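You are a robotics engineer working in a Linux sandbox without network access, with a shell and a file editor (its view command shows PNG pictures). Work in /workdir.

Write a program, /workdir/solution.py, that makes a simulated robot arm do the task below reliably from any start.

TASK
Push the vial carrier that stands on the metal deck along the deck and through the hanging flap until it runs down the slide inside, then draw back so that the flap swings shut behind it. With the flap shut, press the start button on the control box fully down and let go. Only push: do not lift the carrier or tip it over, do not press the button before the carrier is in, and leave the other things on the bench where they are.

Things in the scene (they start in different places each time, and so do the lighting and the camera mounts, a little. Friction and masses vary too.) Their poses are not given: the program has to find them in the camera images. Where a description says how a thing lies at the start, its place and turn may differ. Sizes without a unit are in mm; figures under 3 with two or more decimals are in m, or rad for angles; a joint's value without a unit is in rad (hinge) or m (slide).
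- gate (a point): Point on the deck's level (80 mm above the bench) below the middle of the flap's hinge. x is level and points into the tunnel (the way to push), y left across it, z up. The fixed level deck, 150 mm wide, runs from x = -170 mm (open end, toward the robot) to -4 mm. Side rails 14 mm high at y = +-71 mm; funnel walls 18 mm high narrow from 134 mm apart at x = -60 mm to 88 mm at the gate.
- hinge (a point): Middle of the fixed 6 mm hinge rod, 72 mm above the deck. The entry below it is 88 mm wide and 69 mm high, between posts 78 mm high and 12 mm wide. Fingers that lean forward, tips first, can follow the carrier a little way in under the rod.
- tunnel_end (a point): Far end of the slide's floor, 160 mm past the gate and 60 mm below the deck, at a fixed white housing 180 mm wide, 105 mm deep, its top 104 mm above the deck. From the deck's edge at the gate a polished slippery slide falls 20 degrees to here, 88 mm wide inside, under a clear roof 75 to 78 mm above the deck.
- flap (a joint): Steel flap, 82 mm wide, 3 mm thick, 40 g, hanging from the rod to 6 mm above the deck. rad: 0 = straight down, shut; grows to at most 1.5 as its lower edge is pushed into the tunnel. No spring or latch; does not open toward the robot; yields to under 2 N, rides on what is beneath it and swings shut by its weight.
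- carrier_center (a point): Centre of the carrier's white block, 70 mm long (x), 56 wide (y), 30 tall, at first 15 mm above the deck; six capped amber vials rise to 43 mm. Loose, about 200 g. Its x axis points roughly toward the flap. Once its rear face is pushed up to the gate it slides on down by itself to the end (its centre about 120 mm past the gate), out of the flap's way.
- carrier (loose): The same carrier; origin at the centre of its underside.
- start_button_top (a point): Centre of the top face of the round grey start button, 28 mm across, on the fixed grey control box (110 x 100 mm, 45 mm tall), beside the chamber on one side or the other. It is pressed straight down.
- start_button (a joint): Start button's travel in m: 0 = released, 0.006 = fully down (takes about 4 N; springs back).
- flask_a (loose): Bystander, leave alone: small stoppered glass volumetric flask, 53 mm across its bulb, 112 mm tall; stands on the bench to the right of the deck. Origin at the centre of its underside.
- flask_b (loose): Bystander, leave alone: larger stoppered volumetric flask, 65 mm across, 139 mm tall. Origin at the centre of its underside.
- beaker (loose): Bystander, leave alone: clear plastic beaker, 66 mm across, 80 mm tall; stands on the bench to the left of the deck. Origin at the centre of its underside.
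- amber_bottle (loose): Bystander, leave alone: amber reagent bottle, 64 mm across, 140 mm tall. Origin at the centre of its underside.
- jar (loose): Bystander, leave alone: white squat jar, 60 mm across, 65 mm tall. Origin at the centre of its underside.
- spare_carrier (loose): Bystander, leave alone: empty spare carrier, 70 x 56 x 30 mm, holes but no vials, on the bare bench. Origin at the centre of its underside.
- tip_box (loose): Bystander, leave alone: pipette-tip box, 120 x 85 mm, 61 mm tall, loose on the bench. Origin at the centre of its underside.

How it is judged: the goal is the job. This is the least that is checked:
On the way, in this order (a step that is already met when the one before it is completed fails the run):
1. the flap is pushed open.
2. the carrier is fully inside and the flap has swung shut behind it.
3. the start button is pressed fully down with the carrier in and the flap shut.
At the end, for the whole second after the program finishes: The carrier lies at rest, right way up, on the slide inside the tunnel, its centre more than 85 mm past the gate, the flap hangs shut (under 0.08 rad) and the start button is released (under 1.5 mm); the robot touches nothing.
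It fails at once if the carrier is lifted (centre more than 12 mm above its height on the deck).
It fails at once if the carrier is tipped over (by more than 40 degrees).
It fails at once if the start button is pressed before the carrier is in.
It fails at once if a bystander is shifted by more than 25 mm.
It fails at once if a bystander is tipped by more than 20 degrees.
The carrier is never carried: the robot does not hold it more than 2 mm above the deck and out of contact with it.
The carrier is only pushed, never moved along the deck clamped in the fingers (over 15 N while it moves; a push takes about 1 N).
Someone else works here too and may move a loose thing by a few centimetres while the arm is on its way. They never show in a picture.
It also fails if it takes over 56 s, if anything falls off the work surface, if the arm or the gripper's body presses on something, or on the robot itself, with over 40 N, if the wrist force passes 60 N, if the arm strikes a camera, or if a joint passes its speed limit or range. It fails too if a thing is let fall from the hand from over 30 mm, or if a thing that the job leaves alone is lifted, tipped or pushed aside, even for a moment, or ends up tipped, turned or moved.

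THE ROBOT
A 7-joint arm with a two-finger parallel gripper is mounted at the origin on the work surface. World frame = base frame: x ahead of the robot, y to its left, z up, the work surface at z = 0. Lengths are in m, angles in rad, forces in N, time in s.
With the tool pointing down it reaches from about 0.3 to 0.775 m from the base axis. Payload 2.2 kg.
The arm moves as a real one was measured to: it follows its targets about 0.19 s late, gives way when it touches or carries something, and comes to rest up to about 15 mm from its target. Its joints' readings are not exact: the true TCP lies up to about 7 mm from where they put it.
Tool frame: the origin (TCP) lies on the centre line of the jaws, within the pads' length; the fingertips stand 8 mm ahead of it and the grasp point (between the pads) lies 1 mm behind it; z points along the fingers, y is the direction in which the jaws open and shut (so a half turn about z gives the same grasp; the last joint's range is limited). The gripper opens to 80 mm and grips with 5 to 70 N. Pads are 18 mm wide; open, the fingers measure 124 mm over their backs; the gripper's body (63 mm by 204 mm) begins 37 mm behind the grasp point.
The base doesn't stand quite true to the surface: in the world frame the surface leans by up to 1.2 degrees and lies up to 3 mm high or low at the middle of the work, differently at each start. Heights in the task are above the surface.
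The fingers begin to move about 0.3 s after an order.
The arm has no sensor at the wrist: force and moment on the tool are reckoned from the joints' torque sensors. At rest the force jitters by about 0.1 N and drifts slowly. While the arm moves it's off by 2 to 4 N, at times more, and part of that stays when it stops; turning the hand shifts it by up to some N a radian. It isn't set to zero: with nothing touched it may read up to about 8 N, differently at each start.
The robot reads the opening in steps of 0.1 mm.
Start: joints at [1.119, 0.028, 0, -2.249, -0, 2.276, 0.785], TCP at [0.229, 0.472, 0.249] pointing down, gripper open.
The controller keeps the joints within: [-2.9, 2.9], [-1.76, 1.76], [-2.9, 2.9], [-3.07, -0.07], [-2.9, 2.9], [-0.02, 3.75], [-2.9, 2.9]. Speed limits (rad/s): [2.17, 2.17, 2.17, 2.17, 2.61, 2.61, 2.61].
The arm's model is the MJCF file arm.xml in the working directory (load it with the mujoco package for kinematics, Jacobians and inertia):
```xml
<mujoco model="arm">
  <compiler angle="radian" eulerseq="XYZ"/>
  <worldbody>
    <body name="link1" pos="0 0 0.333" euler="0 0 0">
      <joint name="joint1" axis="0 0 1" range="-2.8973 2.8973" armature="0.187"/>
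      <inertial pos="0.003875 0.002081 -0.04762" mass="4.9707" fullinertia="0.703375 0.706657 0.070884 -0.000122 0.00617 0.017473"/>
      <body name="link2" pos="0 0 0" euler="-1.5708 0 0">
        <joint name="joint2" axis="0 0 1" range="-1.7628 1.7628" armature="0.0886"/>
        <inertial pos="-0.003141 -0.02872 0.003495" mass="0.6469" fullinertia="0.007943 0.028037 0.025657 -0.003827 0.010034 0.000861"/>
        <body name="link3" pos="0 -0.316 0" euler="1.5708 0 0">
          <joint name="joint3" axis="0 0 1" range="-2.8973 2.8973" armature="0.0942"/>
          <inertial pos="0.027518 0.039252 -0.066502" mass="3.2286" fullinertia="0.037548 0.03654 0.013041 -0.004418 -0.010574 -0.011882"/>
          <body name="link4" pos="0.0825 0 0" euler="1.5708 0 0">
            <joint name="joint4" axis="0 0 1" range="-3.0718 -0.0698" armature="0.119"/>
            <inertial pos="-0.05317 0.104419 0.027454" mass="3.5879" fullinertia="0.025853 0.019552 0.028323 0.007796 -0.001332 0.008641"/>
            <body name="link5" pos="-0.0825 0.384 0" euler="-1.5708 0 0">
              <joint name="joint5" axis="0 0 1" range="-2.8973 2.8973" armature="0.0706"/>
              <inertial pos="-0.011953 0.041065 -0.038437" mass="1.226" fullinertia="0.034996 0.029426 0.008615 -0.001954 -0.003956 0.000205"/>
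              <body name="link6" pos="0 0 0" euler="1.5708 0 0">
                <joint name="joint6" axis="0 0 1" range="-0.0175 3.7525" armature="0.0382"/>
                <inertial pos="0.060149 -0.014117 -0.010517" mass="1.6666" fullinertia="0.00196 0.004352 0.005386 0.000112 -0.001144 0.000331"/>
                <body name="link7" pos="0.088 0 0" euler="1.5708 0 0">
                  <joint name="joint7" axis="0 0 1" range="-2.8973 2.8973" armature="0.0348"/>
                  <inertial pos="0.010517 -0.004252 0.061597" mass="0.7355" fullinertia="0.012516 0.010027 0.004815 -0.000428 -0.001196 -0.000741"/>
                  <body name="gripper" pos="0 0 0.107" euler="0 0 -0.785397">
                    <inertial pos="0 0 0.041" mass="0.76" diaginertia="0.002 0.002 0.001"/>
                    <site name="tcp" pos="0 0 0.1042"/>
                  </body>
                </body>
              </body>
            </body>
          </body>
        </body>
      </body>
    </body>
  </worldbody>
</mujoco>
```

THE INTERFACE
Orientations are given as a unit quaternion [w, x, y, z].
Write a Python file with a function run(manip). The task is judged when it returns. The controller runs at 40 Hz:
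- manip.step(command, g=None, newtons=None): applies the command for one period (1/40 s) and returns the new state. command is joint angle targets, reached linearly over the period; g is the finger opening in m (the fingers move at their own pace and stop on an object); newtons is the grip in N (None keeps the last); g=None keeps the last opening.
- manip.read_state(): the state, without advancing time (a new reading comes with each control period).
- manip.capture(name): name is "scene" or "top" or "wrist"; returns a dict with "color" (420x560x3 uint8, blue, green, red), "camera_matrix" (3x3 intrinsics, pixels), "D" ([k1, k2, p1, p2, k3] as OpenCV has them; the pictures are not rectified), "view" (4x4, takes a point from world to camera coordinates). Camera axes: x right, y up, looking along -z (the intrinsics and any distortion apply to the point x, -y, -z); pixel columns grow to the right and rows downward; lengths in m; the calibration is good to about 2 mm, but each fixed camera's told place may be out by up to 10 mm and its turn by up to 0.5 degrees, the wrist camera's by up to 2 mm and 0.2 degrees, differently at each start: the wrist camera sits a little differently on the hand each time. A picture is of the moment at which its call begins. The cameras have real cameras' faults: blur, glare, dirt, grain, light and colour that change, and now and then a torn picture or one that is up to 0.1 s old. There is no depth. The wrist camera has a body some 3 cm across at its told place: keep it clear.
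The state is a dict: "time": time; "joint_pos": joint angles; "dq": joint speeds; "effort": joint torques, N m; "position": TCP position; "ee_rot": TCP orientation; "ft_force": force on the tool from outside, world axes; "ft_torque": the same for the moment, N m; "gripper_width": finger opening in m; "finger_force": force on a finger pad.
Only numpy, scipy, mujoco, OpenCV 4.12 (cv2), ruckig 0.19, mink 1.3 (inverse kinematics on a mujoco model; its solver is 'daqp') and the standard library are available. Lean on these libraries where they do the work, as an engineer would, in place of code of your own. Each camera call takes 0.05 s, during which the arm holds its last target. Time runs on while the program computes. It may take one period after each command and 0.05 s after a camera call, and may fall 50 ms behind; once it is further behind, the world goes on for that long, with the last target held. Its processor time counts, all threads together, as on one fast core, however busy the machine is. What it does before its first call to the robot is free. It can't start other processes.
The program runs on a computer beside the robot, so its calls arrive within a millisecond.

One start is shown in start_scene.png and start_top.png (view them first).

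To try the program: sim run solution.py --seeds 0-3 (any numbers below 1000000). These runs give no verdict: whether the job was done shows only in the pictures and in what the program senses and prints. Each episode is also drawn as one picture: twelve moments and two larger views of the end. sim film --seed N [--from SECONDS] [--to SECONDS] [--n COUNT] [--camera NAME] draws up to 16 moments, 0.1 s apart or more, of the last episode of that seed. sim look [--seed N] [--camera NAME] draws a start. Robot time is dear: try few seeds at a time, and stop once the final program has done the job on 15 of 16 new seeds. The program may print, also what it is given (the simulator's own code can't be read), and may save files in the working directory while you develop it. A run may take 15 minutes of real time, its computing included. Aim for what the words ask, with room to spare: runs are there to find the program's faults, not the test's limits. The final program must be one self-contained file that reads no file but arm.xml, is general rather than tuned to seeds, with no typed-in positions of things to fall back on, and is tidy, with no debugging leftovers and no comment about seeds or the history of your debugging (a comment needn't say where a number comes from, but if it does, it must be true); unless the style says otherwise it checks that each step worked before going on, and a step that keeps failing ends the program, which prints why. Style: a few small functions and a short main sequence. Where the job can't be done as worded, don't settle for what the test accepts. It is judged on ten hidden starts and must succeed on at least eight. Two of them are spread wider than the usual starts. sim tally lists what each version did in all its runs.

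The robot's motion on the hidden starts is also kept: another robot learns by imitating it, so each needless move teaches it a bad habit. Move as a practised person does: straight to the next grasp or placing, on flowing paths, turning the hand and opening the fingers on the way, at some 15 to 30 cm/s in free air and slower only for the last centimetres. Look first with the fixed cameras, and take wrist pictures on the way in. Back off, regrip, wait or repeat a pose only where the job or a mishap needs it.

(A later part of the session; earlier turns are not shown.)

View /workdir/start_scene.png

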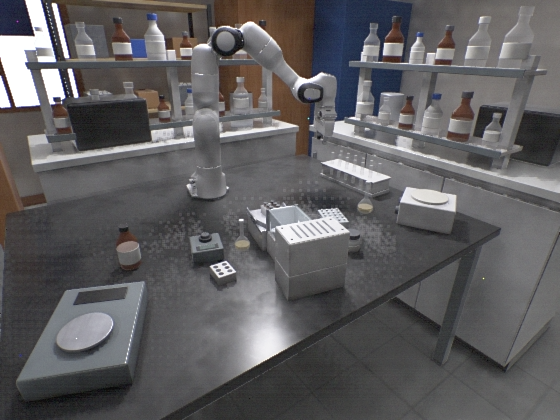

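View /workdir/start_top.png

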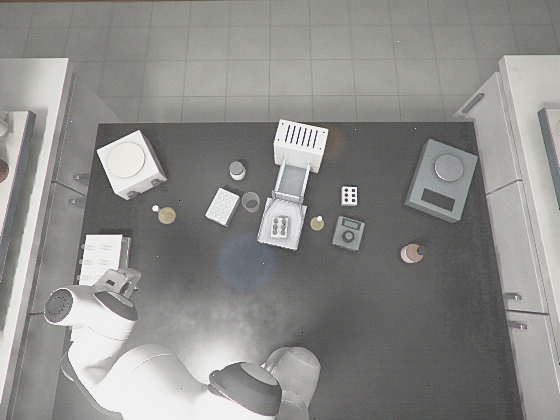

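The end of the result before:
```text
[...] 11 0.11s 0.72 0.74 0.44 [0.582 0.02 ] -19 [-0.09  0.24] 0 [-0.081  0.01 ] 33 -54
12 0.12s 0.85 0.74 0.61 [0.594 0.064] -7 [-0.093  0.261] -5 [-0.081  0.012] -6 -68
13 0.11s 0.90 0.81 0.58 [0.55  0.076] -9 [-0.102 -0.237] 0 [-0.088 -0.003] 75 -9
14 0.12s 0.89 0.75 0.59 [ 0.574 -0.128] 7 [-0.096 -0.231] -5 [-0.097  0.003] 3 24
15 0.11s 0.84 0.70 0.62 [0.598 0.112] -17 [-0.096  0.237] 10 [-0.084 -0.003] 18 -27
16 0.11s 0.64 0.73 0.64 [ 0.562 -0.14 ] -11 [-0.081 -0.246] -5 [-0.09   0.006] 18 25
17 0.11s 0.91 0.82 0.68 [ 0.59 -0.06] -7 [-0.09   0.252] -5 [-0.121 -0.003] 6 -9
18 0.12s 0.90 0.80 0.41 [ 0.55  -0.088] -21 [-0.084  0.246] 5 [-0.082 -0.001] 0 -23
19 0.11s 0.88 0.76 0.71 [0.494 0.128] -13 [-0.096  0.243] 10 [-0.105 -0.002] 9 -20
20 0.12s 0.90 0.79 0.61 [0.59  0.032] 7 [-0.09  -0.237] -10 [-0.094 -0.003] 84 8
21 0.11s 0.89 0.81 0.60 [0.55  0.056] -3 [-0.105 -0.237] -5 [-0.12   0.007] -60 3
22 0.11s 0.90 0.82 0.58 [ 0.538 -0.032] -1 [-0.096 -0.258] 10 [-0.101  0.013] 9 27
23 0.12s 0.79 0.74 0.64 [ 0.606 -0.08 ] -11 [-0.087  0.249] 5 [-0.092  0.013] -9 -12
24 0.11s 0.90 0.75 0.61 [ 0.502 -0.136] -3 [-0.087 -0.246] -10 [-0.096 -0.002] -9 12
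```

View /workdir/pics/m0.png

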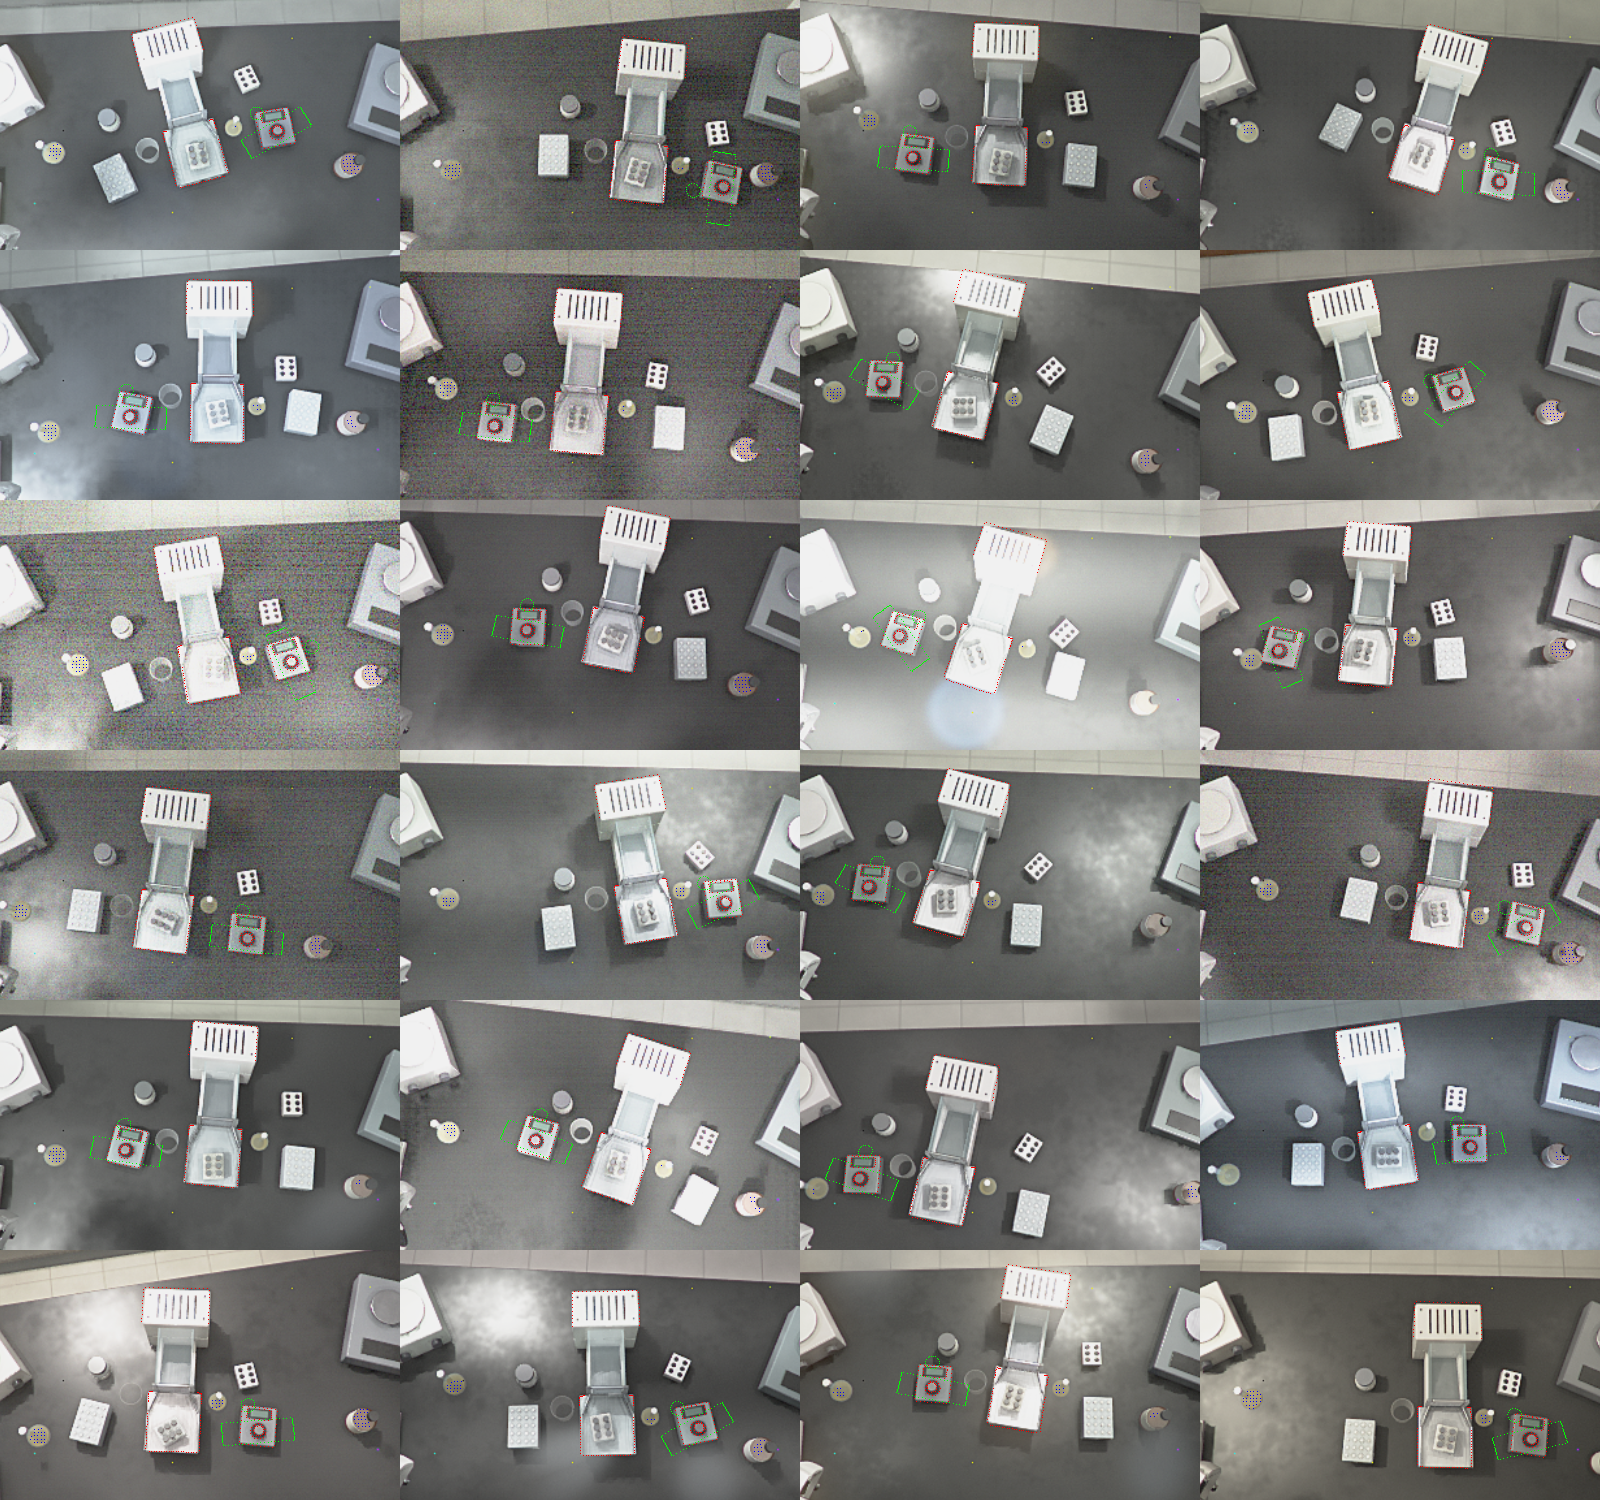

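```bash
cd /workdir; cat > dev/fake.py <<'E'
import sys,time;sys.path[:0]=['.','dev']
import numpy as np,mujoco,solution as S,fit
from solution import pose,apply,yaw_of
from multiprocessing import Pool
P=np.load('data/p.npy')
class Fake:
  def __init__(s,seed):
    r=np.random.default_rng(seed);s.r=r
    gx,gy,ga=r.uniform(.49,.64),r.uniform(-.14,.14),r.uniform(-.33,.33);s.G=pose(gx,gy,.08,ga)
    th=r.uniform(-1.57,1.57);cx=r.uniform(-.135,-.07);cy=r.uniform(-.02,.02);C=s.G@pose(cx,cy,.0151,th)
    s.B=s.G@pose(-.09,r.choice([-.245,.245]),-.035);mu=r.uniform(.2,.55);mf=r.uniform(.5,1.2)
    s.desc=f'{seed} g({gx:.2f},{gy:.2f},{np.degrees(ga):.0f}) c({cx*1e3:.0f},{cy*1e3:.0f},{np.degrees(th):.0f})'
    x=open('arm.xml').read()
    box=lambda p,z,f,e='0 0 0',n='':f'<geom {n} type="box" pos="{p[0]} {p[1]} {p[2]}" size="{z[0]} {z[1]} {z[2]}" friction="{f}" euler="{e}" solref=".006 1"/>'
    x=x.replace('<site name="tcp"',''.join(box((0,k*(S.FINGER_GAP/2+.007),.089),(.009,.007,.0232),mf) for k in(1,-1))+box((0,0,.036),(.022,.102,.03),.5)+'<site name="tcp"')
    w=box((-.087,0,-.01),(.083,.075,.01),mu)+box((.0763,0,-.0403),(.089,.05,.01),.08,'0 .349 0')+box((.2125,0,.012),(.0525,.09,.092),.3)+box((.083,0,.0765),(.08,.05,.0015),.3)
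    for k in(1,-1): w+=box((-.115,k*.071,.007),(.055,.002,.007),.3)+box((-.03,k*.0575,.009),(.032,.002,.009),.3,f'0 0 {-k*.366}')+box((0,k*.05,.039),(.006,.006,.039),.3)+box((.083,k*.047,0),(.08,.003,.075),.1)
    w+='<body pos="0 0 .072"><joint axis="0 -1 0" range="0 1.5" damping=".0003"/><geom type="box" pos="0 0 -.035" size=".0015 .041 .031" mass=".04" friction=".3"/></body>'
    f=lambda T:f'pos="{T[0,3]} {T[1,3]} {T[2,3]}" euler="0 0 {yaw_of(T)}"'
    x=x.replace('</worldbody>',f'<body {f(s.G)}>{w}</body><body {f(s.B)} gravcomp="1"><joint type="slide" axis="0 0 -1" range="0 .006" stiffness="660" damping="5" solreflimit=".005 1" armature=".3"/><geom name="b" type="cylinder" size=".014 .005" pos="0 0 .014" mass=".05" solref=".005 1"/></body><body name="c" {f(C)}><freejoint/><geom name="c" type="box" size=".035 .028 .015" mass=".2" friction=".05" solref=".006 1"/><geom type="box" pos="0 0 .0215" size=".0275 .021 .0065" mass=".01" friction=".05"/></body></worldbody>')
    x=x.replace('<body name="link','<body gravcomp="1" name="link').replace('<body name="grip','<body gravcomp="1" name="grip')
    s.m=m=mujoco.MjModel.from_xml_string(x);m.opt.timestep=.0025;m.opt.cone=1;p=P.copy();p[7:]*=r.uniform(.7,1.3,7);s.p=p;fit.setup(m,p)
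    s.d=mujoco.MjData(m);s.q=np.array([1.119,.028,0,-2.249,0,2.276,.785]);s.d.qpos[:7]=s.q;mujoco.mj_forward(m,s.d)
    s.buf=[s.q]*34;s.F=np.zeros(3);s.hit=0;s.log=[];s.err=pose(*r.normal(0,.0015,3));s.cerr=pose(*r.normal(0,.0015,2),0,r.normal(0,.03))
  def read_state(s): return dict(time=s.d.time,joint_pos=s.d.qpos[:7].copy(),ft_force=s.F.copy())
  def car(s):
    T=np.eye(4);b=s.d.body('c');T[:3,:3]=b.xmat.reshape(3,3);T[:3,3]=b.xpos;return np.linalg.inv(s.G)@T
  def step(s,q,g=None,newtons=None):
    m,d=s.m,s.d;gb=m.body('gripper').id;s.F=np.zeros(3)
    for i in range(10):
      s.buf.append(s.q+(q-s.q)*(i+1)/10);d.qfrc_applied[:7]=fit.torque(m,d,s.buf.pop(0),s.p);mujoco.mj_step(m,d)
      mujoco.mj_rnePostConstraint(m,d);s.F+=d.cfrc_ext[gb,3:]/10
    s.q=q
    for c in d.contact:
      if gb in m.geom_bodyid[c.geom] and m.geom('c').id not in c.geom and m.geom('b').id not in c.geom: s.hit+=1
    R=d.site_xmat[0].reshape(3,3);n=d.site_xpos[0]+R@S.NOSE;Gi=np.linalg.inv(s.G);C=s.car();a=s.arm
    Rg=Gi[:3,:3]@R
    s.log.append([d.time,*apply(Gi,n),*apply(Gi,a.nose(a.planned(d.time-S.LAG))),*C[:3,3],yaw_of(C),np.linalg.norm(s.F),d.qpos[8],abs(d.qvel[:7]).max(),np.arcsin(Rg[0,2]),Rg[0,1],Rg[2,1],*d.qpos[:7]])
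    return s.read_state()
  def capture(s,n): s.step(s.q);s.step(s.q)
Arm0=S.Arm;push0=S.push
def go(seed):
    f=Fake(seed);f.n=0
    def mk(m): f.arm=Arm0(m);return f.arm
    def push(*a): f.n+=1;return push0(*a)
    S.Arm=mk;S.push=push;off=lambda:pose(*f.r.normal(0,.008,2))
    S.survey=lambda a:(f.G@off(),f.B@off(),apply(f.G,[(-.04,-.13,0)])[:,:2]);S.tall_things=lambda s:np.zeros((0,2))
    def lc(a,name,*r): a.capture('w');a.tick();a.tick();return (f.G if name=='deck' else f.B)@f.err,None
    S.look_closely=lc
    S.carrier_on_deck=lambda s,g:pose(*f.car()[:2,3],0,yaw_of(f.car()))@f.cerr if f.car()[0,3]<-.0 else None
    S.carrier_is_inside=lambda s,g:f.car()[0,3]>.09
    S.flap_is_shut=lambda s,g:f.d.qpos[7]<.08
    S.run(f);L=np.array(f.log)
    k=np.argmax(L[:,7]>-.025);pu=(L[:,3]<.03)&(abs(L[:,2])<.07)&(np.gradient(L[:,1])>.0005)
    sk=(np.degrees(L[k,10])+45)%90-45
    ok=L[-1,7]>.1 and L[:,12].max()>.0058
    return f'{f.desc:38s} ok={ok} n={f.n} T={L[-1,0]:.1f} hit={f.hit} skew={sk:.0f} y={L[k,8]*1e3:.0f} z={L[pu,3].min()*1e3 if pu.any() else 0:.0f} Fp={L[pu,11].max() if pu.any() else 0:.1f} F={L[:,11].max():.0f} lift={L[:,9].max()*1e3-15:.1f} dq={L[:,13].max():.2f} lean={np.degrees(L[np.argmax(L[:,1]*(1)-(~pu)),14]):.0f} q6={L[:,22].max():.2f}',L
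if __name__=='__main__':
  a,b=map(int,sys.argv[1:3])
  with Pool(4) as p: R=p.map(go,range(a,b))
  for t,L in R: print(t)
  import util,cv2
  L=R[0][1];cv2.imwrite('pics/m0.png',util.plot([('x',[L[:,1].clip(-.2),L[:,4].clip(-.2)]),('y',[L[:,2].clip(-.06,.06),L[:,5].clip(-.06,.06)]),('z',[L[:,3],L[:,6]]),('err',list((L[:,1:4]-L[:,4:7]).T)),('v',[np.linalg.norm(np.diff(L[:,1:4],axis=0),axis=1)*40]),('F',[L[:,11]]),('yaw',[L[:,10]]),('ori',[L[:,14],L[:,15],L[:,16]])]))
E
time python dev/fake.py 0 32
```

View /workdir/pics/m0.png

```text
Stopped: the carrier does not run down the slide.
Stopped: the carrier does not run down the slide.
Stopped: the carrier does not run down the slide.
Stopped: the carrier does not run down the slide.
Stopped: the carrier does not run down the slide.
Stopped: the carrier does not run down the slide.
Stopped: the carrier does not run down the slide.
Stopped: the carrier does not run down the slide.
Stopped: the carrier does not run down the slide.
Stopped: the carrier does not run down the slide.
0 g(0.59,-0.06,-17) c(-82,17,-87)      ok=False n=4 T=19.1 hit=0 skew=3 y=17 z=19 Fp=19.7 F=22 lift=0.1 dq=0.73 lean=37 q6=3.66
1 g(0.57,0.13,-13) c(-115,-3,81)       ok=True n=1 T=10.6 hit=4 skew=0 y=-0 z=19 Fp=1.9 F=22 lift=0.0 dq=1.17 lean=19 q6=2.96
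2 g(0.53,-0.06,12) c(-96,9,-73)        ok=True n=1 T=12.0 hit=19 skew=-0 y=5 z=18 Fp=0.9 F=17 lift=0.0 dq=1.29 lean=37 q6=3.65
3 g(0.50,-0.07,11) c(-129,-3,15)       ok=True n=1 T=12.7 hit=33 skew=0 y=-1 z=22 Fp=16.1 F=93 lift=0.0 dq=1.32 lean=16 q6=3.65
4 g(0.63,0.00,18) c(-96,-5,-75)        ok=True n=1 T=12.0 hit=12 skew=-0 y=-8 z=17 Fp=1.7 F=17 lift=0.0 dq=1.32 lean=44 q6=3.65
5 g(0.61,0.09,1) c(-131,-5,-39)        ok=True n=1 T=11.8 hit=10 skew=0 y=-11 z=19 Fp=1.0 F=16 lift=0.0 dq=1.28 lean=42 q6=3.65
6 g(0.57,-0.04,-5) c(-71,5,-23)        ok=True n=1 T=11.1 hit=13 skew=-0 y=6 z=22 Fp=1.7 F=14 lift=0.0 dq=1.34 lean=39 q6=3.66
7 g(0.58,0.11,10) c(-115,15,-49)       ok=True n=1 T=11.3 hit=8 skew=-0 y=7 z=17 Fp=4.3 F=20 lift=0.1 dq=1.28 lean=40 q6=3.66
8 g(0.54,0.14,-7) c(-78,-4,52)         ok=False n=4 T=21.3 hit=20 skew=-14 y=-5 z=7 Fp=69.8 F=70 lift=0.0 dq=1.35 lean=21 q6=3.66
9 g(0.62,-0.06,4) c(-88,17,50)         ok=False n=4 T=19.6 hit=0 skew=-40 y=17 z=18 Fp=16.6 F=20 lift=0.1 dq=0.74 lean=38 q6=3.66
10 g(0.63,-0.08,12) c(-102,-15,-63)    ok=False n=4 T=19.9 hit=0 skew=27 y=-15 z=18 Fp=17.7 F=27 lift=0.1 dq=0.69 lean=20 q6=2.99
11 g(0.51,-0.00,4) c(-125,17,-85)      ok=True n=1 T=11.5 hit=15 skew=-0 y=4 z=12 Fp=1.8 F=19 lift=0.2 dq=1.40 lean=35 q6=3.66
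12 g(0.53,0.13,-12) c(-112,-11,-58)    ok=True n=1 T=10.7 hit=14 skew=-0 y=-7 z=20 Fp=1.4 F=23 lift=0.0 dq=1.03 lean=17 q6=2.99
13 g(0.62,0.10,12) c(-130,18,-43)      ok=True n=1 T=11.8 hit=14 skew=0 y=9 z=22 Fp=1.3 F=11 lift=0.0 dq=1.29 lean=42 q6=3.65
14 g(0.61,-0.04,8) c(-93,2,65)         ok=True n=1 T=11.4 hit=17 skew=0 y=4 z=16 Fp=2.5 F=20 lift=0.1 dq=1.28 lean=42 q6=3.66
15 g(0.59,0.09,-6) c(-98,-14,-82)      ok=False n=4 T=18.8 hit=0 skew=8 y=-14 z=19 Fp=13.6 F=27 lift=0.0 dq=0.90 lean=37 q6=3.66
16 g(0.58,-0.02,-15) c(-95,-19,-27)    ok=False n=4 T=23.2 hit=0 skew=-27 y=-19 z=19 Fp=20.7 F=22 lift=0.1 dq=1.44 lean=35 q6=3.66
17 g(0.62,-0.09,2) c(-121,-5,-24)      ok=True n=1 T=12.0 hit=18 skew=0 y=-3 z=19 Fp=2.7 F=14 lift=0.1 dq=1.30 lean=43 q6=3.66
18 g(0.55,0.06,-8) c(-72,3,-75)        ok=True n=1 T=11.2 hit=20 skew=-0 y=0 z=19 Fp=1.9 F=15 lift=0.1 dq=1.43 lean=38 q6=3.66
19 g(0.55,0.12,-9) c(-115,9,-79)       ok=True n=1 T=11.9 hit=100 skew=-0 y=3 z=9 Fp=76.3 F=76 lift=0.1 dq=1.42 lean=31 q6=3.66
20 g(0.53,-0.01,-14) c(-108,-17,4)     ok=True n=1 T=11.6 hit=20 skew=0 y=-12 z=18 Fp=4.6 F=18 lift=0.1 dq=1.83 lean=36 q6=3.66
21 g(0.61,0.03,8) c(-94,19,-74)        ok=False n=4 T=18.9 hit=0 skew=16 y=19 z=17 Fp=9.6 F=26 lift=0.0 dq=0.75 lean=37 q6=3.66
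22 g(0.54,-0.08,-16) c(-105,20,28)     ok=False n=4 T=22.1 hit=0 skew=28 y=20 z=15 Fp=7.4 F=26 lift=0.1 dq=1.42 lean=33 q6=3.66
23 g(0.59,0.04,-14) c(-93,14,-69)      ok=True n=1 T=11.5 hit=14 skew=0 y=5 z=18 Fp=1.3 F=17 lift=0.0 dq=1.31 lean=41 q6=3.66
24 g(0.54,-0.03,3) c(-98,3,1)          ok=True n=1 T=11.5 hit=22 skew=-0 y=3 z=18 Fp=1.4 F=17 lift=0.0 dq=1.30 lean=37 q6=3.66
25 g(0.51,-0.14,-11) c(-135,-12,-24)   ok=True n=1 T=12.1 hit=16 skew=0 y=-12 z=11 Fp=2.0 F=18 lift=0.1 dq=1.40 lean=36 q6=3.66
26 g(0.56,-0.07,-16) c(-82,2,38)       ok=False n=4 T=21.7 hit=0 skew=38 y=2 z=17 Fp=12.4 F=20 lift=0.0 dq=1.45 lean=34 q6=3.66
27 g(0.59,-0.05,-14) c(-74,12,-32)     ok=True n=1 T=11.3 hit=26 skew=0 y=8 z=19 Fp=1.1 F=16 lift=0.0 dq=1.28 lean=41 q6=3.66
28 g(0.62,0.11,10) c(-132,-7,-84)      ok=True n=1 T=11.4 hit=8 skew=-0 y=-8 z=23 Fp=3.8 F=12 lift=0.1 dq=1.29 lean=42 q6=3.66
29 g(0.50,0.00,1) c(-127,-19,-42)      ok=False n=4 T=20.8 hit=0 skew=-42 y=-19 z=12 Fp=14.6 F=28 lift=1.1 dq=1.45 lean=29 q6=3.64
30 g(0.53,-0.02,-15) c(-84,15,17)      ok=True n=1 T=11.5 hit=27 skew=-0 y=8 z=18 Fp=1.1 F=19 lift=0.0 dq=1.29 lean=37 q6=3.66
31 g(0.63,-0.12,7) c(-91,-18,-5)       ok=True n=1 T=12.5 hit=104 skew=-0 y=-10 z=12 Fp=44.4 F=61 lift=0.0 dq=1.48 lean=30 q6=3.66

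real	0m5.454s
user	0m16.043s
sys	0m0.477s
```

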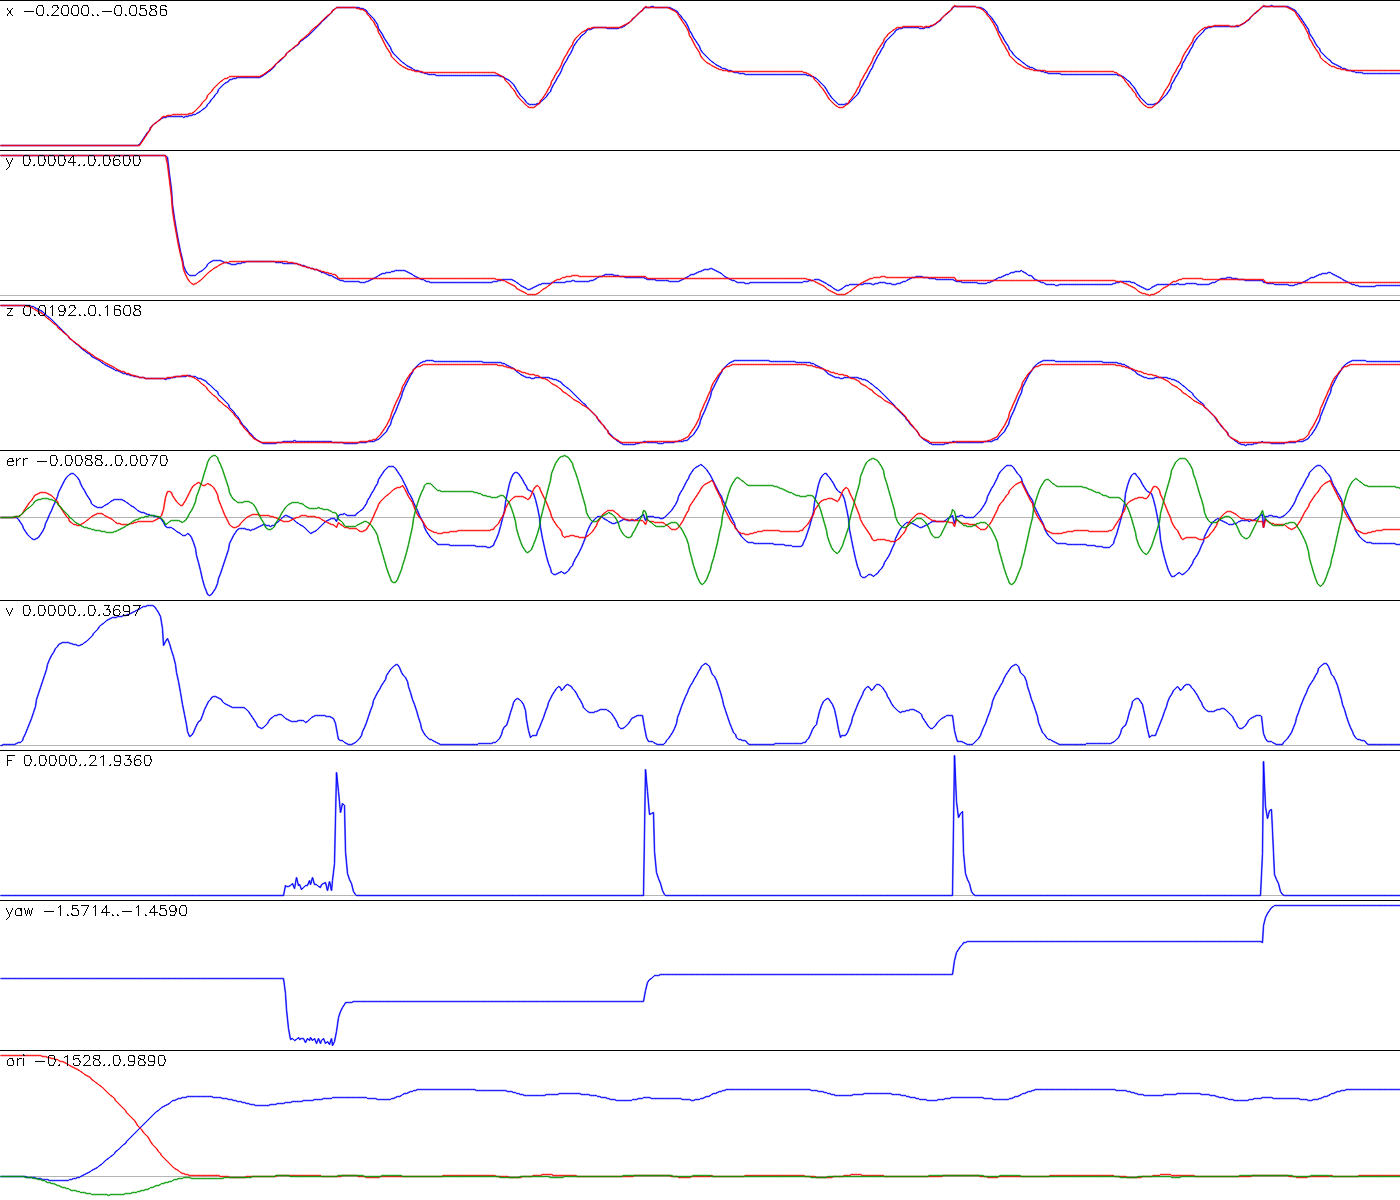

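```bash
cd /workdir; python - <<'E'
s=open('solution.py').read()
s=s.replace("FINGER_GAP = 0.008\nNOSE_HALF_WIDTH = 0.018","FINGER_GAP = 0.018\nNOSE_HALF_WIDTH = 0.022")
s=s.replace("half_width - 0.011","half_width - 0.007")
a=s.index("    path = squaring_path(carrier)\n");b=s.index("    distance = np.r_[0, np.cumsum(np.linalg.norm(np.diff(path")
s=s[:a]+'''    path, (x, y) = squaring_path(carrier)
    room = -0.015 - x - rear_face(carrier)[1]
    path = np.vstack([path, path[-1] + (np.clip(room, 1.5 * abs(y), 3 * abs(y)), -y)])
    path = np.vstack([path[path[:, 0] < PUSH_END], (PUSH_END, path[-1, 1])])
'''+s[b:]
s=s.replace("return centre[:2] - [(depth + 0.02, 0), (depth - 0.005, 0)]","return centre[:2] - [(depth + 0.02, 0), (depth, 0)], centre[:2]")
s=s.replace("*path])\n","*path]), centre[:2]\n").replace("squaring_path(carrier)[-1, 0]","squaring_path(carrier)[0][-1, 0]").replace("y.clip(-0.045, 0.045)","y.clip(-0.04, 0.04)").replace("distance[-1], 11)","distance[-1], 15)")
open('solution.py','w').write(s)
s=open('dev/fake.py').read()
s=s.replace('<geom type="box" pos="0 0 -.035"','<geom name="f" type="box" pos="0 0 -.035"').replace("not in c.geom: s.hit","not in c.geom and m.geom('f').id not in c.geom: s.hit")
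s=s.replace("('yaw',[L[:,10]])","('yaw',[L[:,10]]),('q357 q6-pi',[L[:,19],L[:,21],L[:,23],L[:,22]-np.pi])")
open('dev/fake.py','w').write(s)
E
python dev/fake.py 0 48; python dev/fake.py 19 20
```

View /workdir/pics/m0.png

```text
Stopped: the carrier does not run down the slide.
Stopped: the carrier does not run down the slide.
Stopped: the carrier does not run down the slide.
Stopped: the carrier does not run down the slide.
0 g(0.59,-0.06,-17) c(-82,17,-87)      ok=True n=1 T=11.0 hit=0 skew=0 y=6 z=20 Fp=2.4 F=15 lift=0.1 dq=1.28 lean=40 q6=3.66
1 g(0.57,0.13,-13) c(-115,-3,81)       ok=True n=1 T=10.6 hit=4 skew=0 y=0 z=19 Fp=2.0 F=22 lift=0.1 dq=1.18 lean=19 q6=2.97
2 g(0.53,-0.06,12) c(-96,9,-73)        ok=True n=1 T=12.0 hit=0 skew=0 y=4 z=18 Fp=1.1 F=17 lift=0.0 dq=1.29 lean=37 q6=3.65
3 g(0.50,-0.07,11) c(-129,-3,15)       ok=True n=1 T=12.8 hit=33 skew=-0 y=-1 z=22 Fp=1.6 F=73 lift=0.0 dq=1.33 lean=16 q6=3.65
4 g(0.63,0.00,18) c(-96,-5,-75)        ok=True n=1 T=12.1 hit=0 skew=-0 y=-5 z=17 Fp=1.6 F=16 lift=0.0 dq=1.31 lean=43 q6=3.65
5 g(0.61,0.09,1) c(-131,-5,-39)        ok=True n=1 T=11.9 hit=0 skew=-0 y=-3 z=19 Fp=0.9 F=16 lift=0.0 dq=1.28 lean=42 q6=3.65
6 g(0.57,-0.04,-5) c(-71,5,-23)        ok=True n=1 T=11.2 hit=0 skew=-0 y=5 z=22 Fp=2.3 F=14 lift=0.0 dq=1.34 lean=39 q6=3.66
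7 g(0.58,0.11,10) c(-115,15,-49)       ok=True n=1 T=11.3 hit=0 skew=0 y=1 z=16 Fp=3.7 F=19 lift=0.1 dq=1.28 lean=40 q6=3.66
8 g(0.54,0.14,-7) c(-78,-4,52)         ok=True n=1 T=11.4 hit=36 skew=0 y=-8 z=9 Fp=48.9 F=59 lift=0.0 dq=1.37 lean=30 q6=3.66
9 g(0.62,-0.06,4) c(-88,17,50)         ok=True n=1 T=11.5 hit=0 skew=0 y=6 z=19 Fp=2.2 F=18 lift=0.1 dq=1.29 lean=42 q6=3.66
10 g(0.63,-0.08,12) c(-102,-15,-63)    ok=True n=1 T=12.9 hit=61 skew=-0 y=-5 z=13 Fp=54.4 F=78 lift=0.1 dq=1.48 lean=40 q6=3.66
11 g(0.51,-0.00,4) c(-125,17,-85)      ok=True n=1 T=11.6 hit=0 skew=0 y=-1 z=11 Fp=1.6 F=18 lift=0.3 dq=1.42 lean=35 q6=3.65
12 g(0.53,0.13,-12) c(-112,-11,-58)    ok=True n=1 T=10.7 hit=2 skew=-0 y=-4 z=21 Fp=1.2 F=29 lift=0.0 dq=1.03 lean=17 q6=2.99
13 g(0.62,0.10,12) c(-130,18,-43)      ok=True n=2 T=16.1 hit=0 skew=-0 y=6 z=21 Fp=1.4 F=12 lift=0.0 dq=1.29 lean=42 q6=3.66
14 g(0.61,-0.04,8) c(-93,2,65)         ok=True n=1 T=11.4 hit=0 skew=0 y=3 z=16 Fp=2.8 F=20 lift=0.1 dq=1.28 lean=42 q6=3.66
15 g(0.59,0.09,-6) c(-98,-14,-82)      ok=True n=1 T=10.9 hit=0 skew=-0 y=-7 z=21 Fp=1.5 F=12 lift=0.0 dq=1.28 lean=41 q6=3.66
16 g(0.58,-0.02,-15) c(-95,-19,-27)    ok=False n=4 T=23.4 hit=0 skew=-27 y=-19 z=19 Fp=2.0 F=29 lift=0.1 dq=1.45 lean=35 q6=3.66
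17 g(0.62,-0.09,2) c(-121,-5,-24)      ok=True n=1 T=12.0 hit=0 skew=0 y=2 z=20 Fp=2.8 F=14 lift=0.1 dq=1.29 lean=43 q6=3.66
18 g(0.55,0.06,-8) c(-72,3,-75)        ok=True n=1 T=11.2 hit=0 skew=-0 y=-0 z=19 Fp=2.3 F=16 lift=0.1 dq=1.44 lean=38 q6=3.66
19 g(0.55,0.12,-9) c(-115,9,-79)       ok=True n=1 T=11.8 hit=39 skew=-0 y=3 z=12 Fp=53.1 F=65 lift=0.1 dq=1.41 lean=32 q6=3.66
20 g(0.53,-0.01,-14) c(-108,-17,4)     ok=True n=1 T=11.8 hit=0 skew=0 y=-8 z=18 Fp=4.8 F=17 lift=0.1 dq=1.95 lean=37 q6=3.66
21 g(0.61,0.03,8) c(-94,19,-74)        ok=True n=1 T=11.1 hit=0 skew=-0 y=6 z=18 Fp=1.6 F=15 lift=0.0 dq=1.28 lean=41 q6=3.66
22 g(0.54,-0.08,-16) c(-105,20,28)     ok=False n=4 T=22.1 hit=0 skew=28 y=20 z=14 Fp=15.1 F=20 lift=0.1 dq=1.42 lean=33 q6=3.66
23 g(0.59,0.04,-14) c(-93,14,-69)      ok=True n=1 T=11.6 hit=0 skew=0 y=4 z=17 Fp=1.8 F=17 lift=0.0 dq=1.31 lean=41 q6=3.66
24 g(0.54,-0.03,3) c(-98,3,1)          ok=True n=1 T=11.5 hit=0 skew=-0 y=1 z=17 Fp=1.8 F=17 lift=0.0 dq=1.31 lean=36 q6=3.66
25 g(0.51,-0.14,-11) c(-135,-12,-24)   ok=True n=1 T=12.3 hit=0 skew=-0 y=-12 z=11 Fp=1.9 F=18 lift=0.3 dq=1.41 lean=36 q6=3.66
26 g(0.56,-0.07,-16) c(-82,2,38)       ok=True n=1 T=11.4 hit=0 skew=9 y=7 z=17 Fp=1.5 F=19 lift=0.0 dq=1.45 lean=38 q6=3.66
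27 g(0.59,-0.05,-14) c(-74,12,-32)     ok=True n=1 T=11.4 hit=0 skew=0 y=6 z=19 Fp=1.1 F=16 lift=0.0 dq=1.28 lean=41 q6=3.66
28 g(0.62,0.11,10) c(-132,-7,-84)      ok=True n=1 T=11.4 hit=0 skew=-0 y=-4 z=23 Fp=3.6 F=12 lift=0.1 dq=1.29 lean=42 q6=3.66
29 g(0.50,0.00,1) c(-127,-19,-42)      ok=False n=4 T=21.0 hit=0 skew=-42 y=-19 z=16 Fp=12.2 F=25 lift=0.1 dq=1.43 lean=29 q6=3.65
30 g(0.53,-0.02,-15) c(-84,15,17)      ok=True n=1 T=11.5 hit=0 skew=0 y=5 z=18 Fp=1.1 F=19 lift=0.0 dq=1.29 lean=36 q6=3.66
31 g(0.63,-0.12,7) c(-91,-18,-5)       ok=True n=1 T=12.5 hit=62 skew=-0 y=-3 z=18 Fp=1.9 F=59 lift=0.1 dq=1.46 lean=23 q6=3.65
32 g(0.51,0.02,-5) c(-90,19,-32)       ok=True n=1 T=11.8 hit=0 skew=0 y=11 z=16 Fp=3.4 F=17 lift=0.1 dq=1.93 lean=35 q6=3.66
33 g(0.56,0.02,15) c(-97,-6,-44)       ok=True n=1 T=12.1 hit=0 skew=-18 y=-2 z=19 Fp=1.6 F=16 lift=0.1 dq=1.31 lean=38 q6=3.66
34 g(0.49,0.10,-10) c(-104,12,27)      ok=True n=1 T=11.6 hit=58 skew=-0 y=5 z=8 Fp=46.0 F=58 lift=0.1 dq=1.33 lean=17 q6=3.65
35 g(0.54,-0.01,16) c(-129,-20,80)     ok=True n=1 T=12.5 hit=47 skew=0 y=-8 z=11 Fp=47.6 F=63 lift=0.1 dq=1.38 lean=22 q6=3.65
36 g(0.52,-0.03,15) c(-91,0,-17)       ok=True n=1 T=11.9 hit=29 skew=-0 y=1 z=11 Fp=43.2 F=63 lift=0.1 dq=1.34 lean=27 q6=3.65
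37 g(0.60,0.05,-16) c(-114,-2,36)      ok=True n=1 T=12.4 hit=0 skew=0 y=-1 z=19 Fp=0.9 F=11 lift=0.0 dq=1.29 lean=42 q6=3.66
38 g(0.56,-0.07,8) c(-74,-18,24)       ok=False n=4 T=22.5 hit=113 skew=24 y=-18 z=14 Fp=7.1 F=45 lift=-0.0 dq=1.58 lean=27 q6=3.60
39 g(0.57,0.01,-14) c(-97,12,-35)      ok=False n=4 T=22.3 hit=122 skew=-35 y=12 z=15 Fp=0.0 F=49 lift=-0.0 dq=1.60 lean=27 q6=3.60
40 g(0.60,0.05,17) c(-90,17,-79)       ok=True n=1 T=11.0 hit=0 skew=-0 y=5 z=19 Fp=1.8 F=14 lift=0.1 dq=1.29 lean=41 q6=3.66
41 g(0.63,0.08,-14) c(-80,-6,59)       ok=True n=1 T=11.8 hit=42 skew=0 y=-5 z=11 Fp=53.4 F=66 lift=0.1 dq=1.50 lean=40 q6=3.66
42 g(0.61,-0.02,14) c(-129,19,36)      ok=False n=4 T=21.2 hit=0 skew=36 y=19 z=19 Fp=16.1 F=26 lift=0.1 dq=1.45 lean=38 q6=3.66
43 g(0.59,-0.13,-18) c(-97,-11,61)     ok=True n=1 T=11.6 hit=0 skew=0 y=-4 z=19 Fp=1.5 F=15 lift=0.0 dq=1.28 lean=41 q6=3.66
44 g(0.51,-0.07,-4) c(-124,14,84)      ok=True n=1 T=11.6 hit=0 skew=-0 y=1 z=12 Fp=1.7 F=18 lift=0.4 dq=1.42 lean=35 q6=3.65
45 g(0.58,0.01,10) c(-102,11,56)       ok=True n=1 T=11.8 hit=0 skew=0 y=3 z=19 Fp=2.2 F=16 lift=0.1 dq=1.45 lean=39 q6=3.66
46 g(0.63,-0.12,-9) c(-74,-17,22)      ok=True n=1 T=11.4 hit=0 skew=0 y=-9 z=19 Fp=3.0 F=16 lift=0.1 dq=1.29 lean=42 q6=3.66
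47 g(0.60,0.07,-1) c(-72,-7,-71)       ok=True n=1 T=10.8 hit=0 skew=0 y=-4 z=19 Fp=3.3 F=13 lift=0.1 dq=1.28 lean=41 q6=3.66
19 g(0.55,0.12,-9) c(-115,9,-79)       ok=True n=1 T=11.8 hit=39 skew=-0 y=3 z=12 Fp=53.1 F=65 lift=0.1 dq=1.41 lean=32 q6=3.66
```

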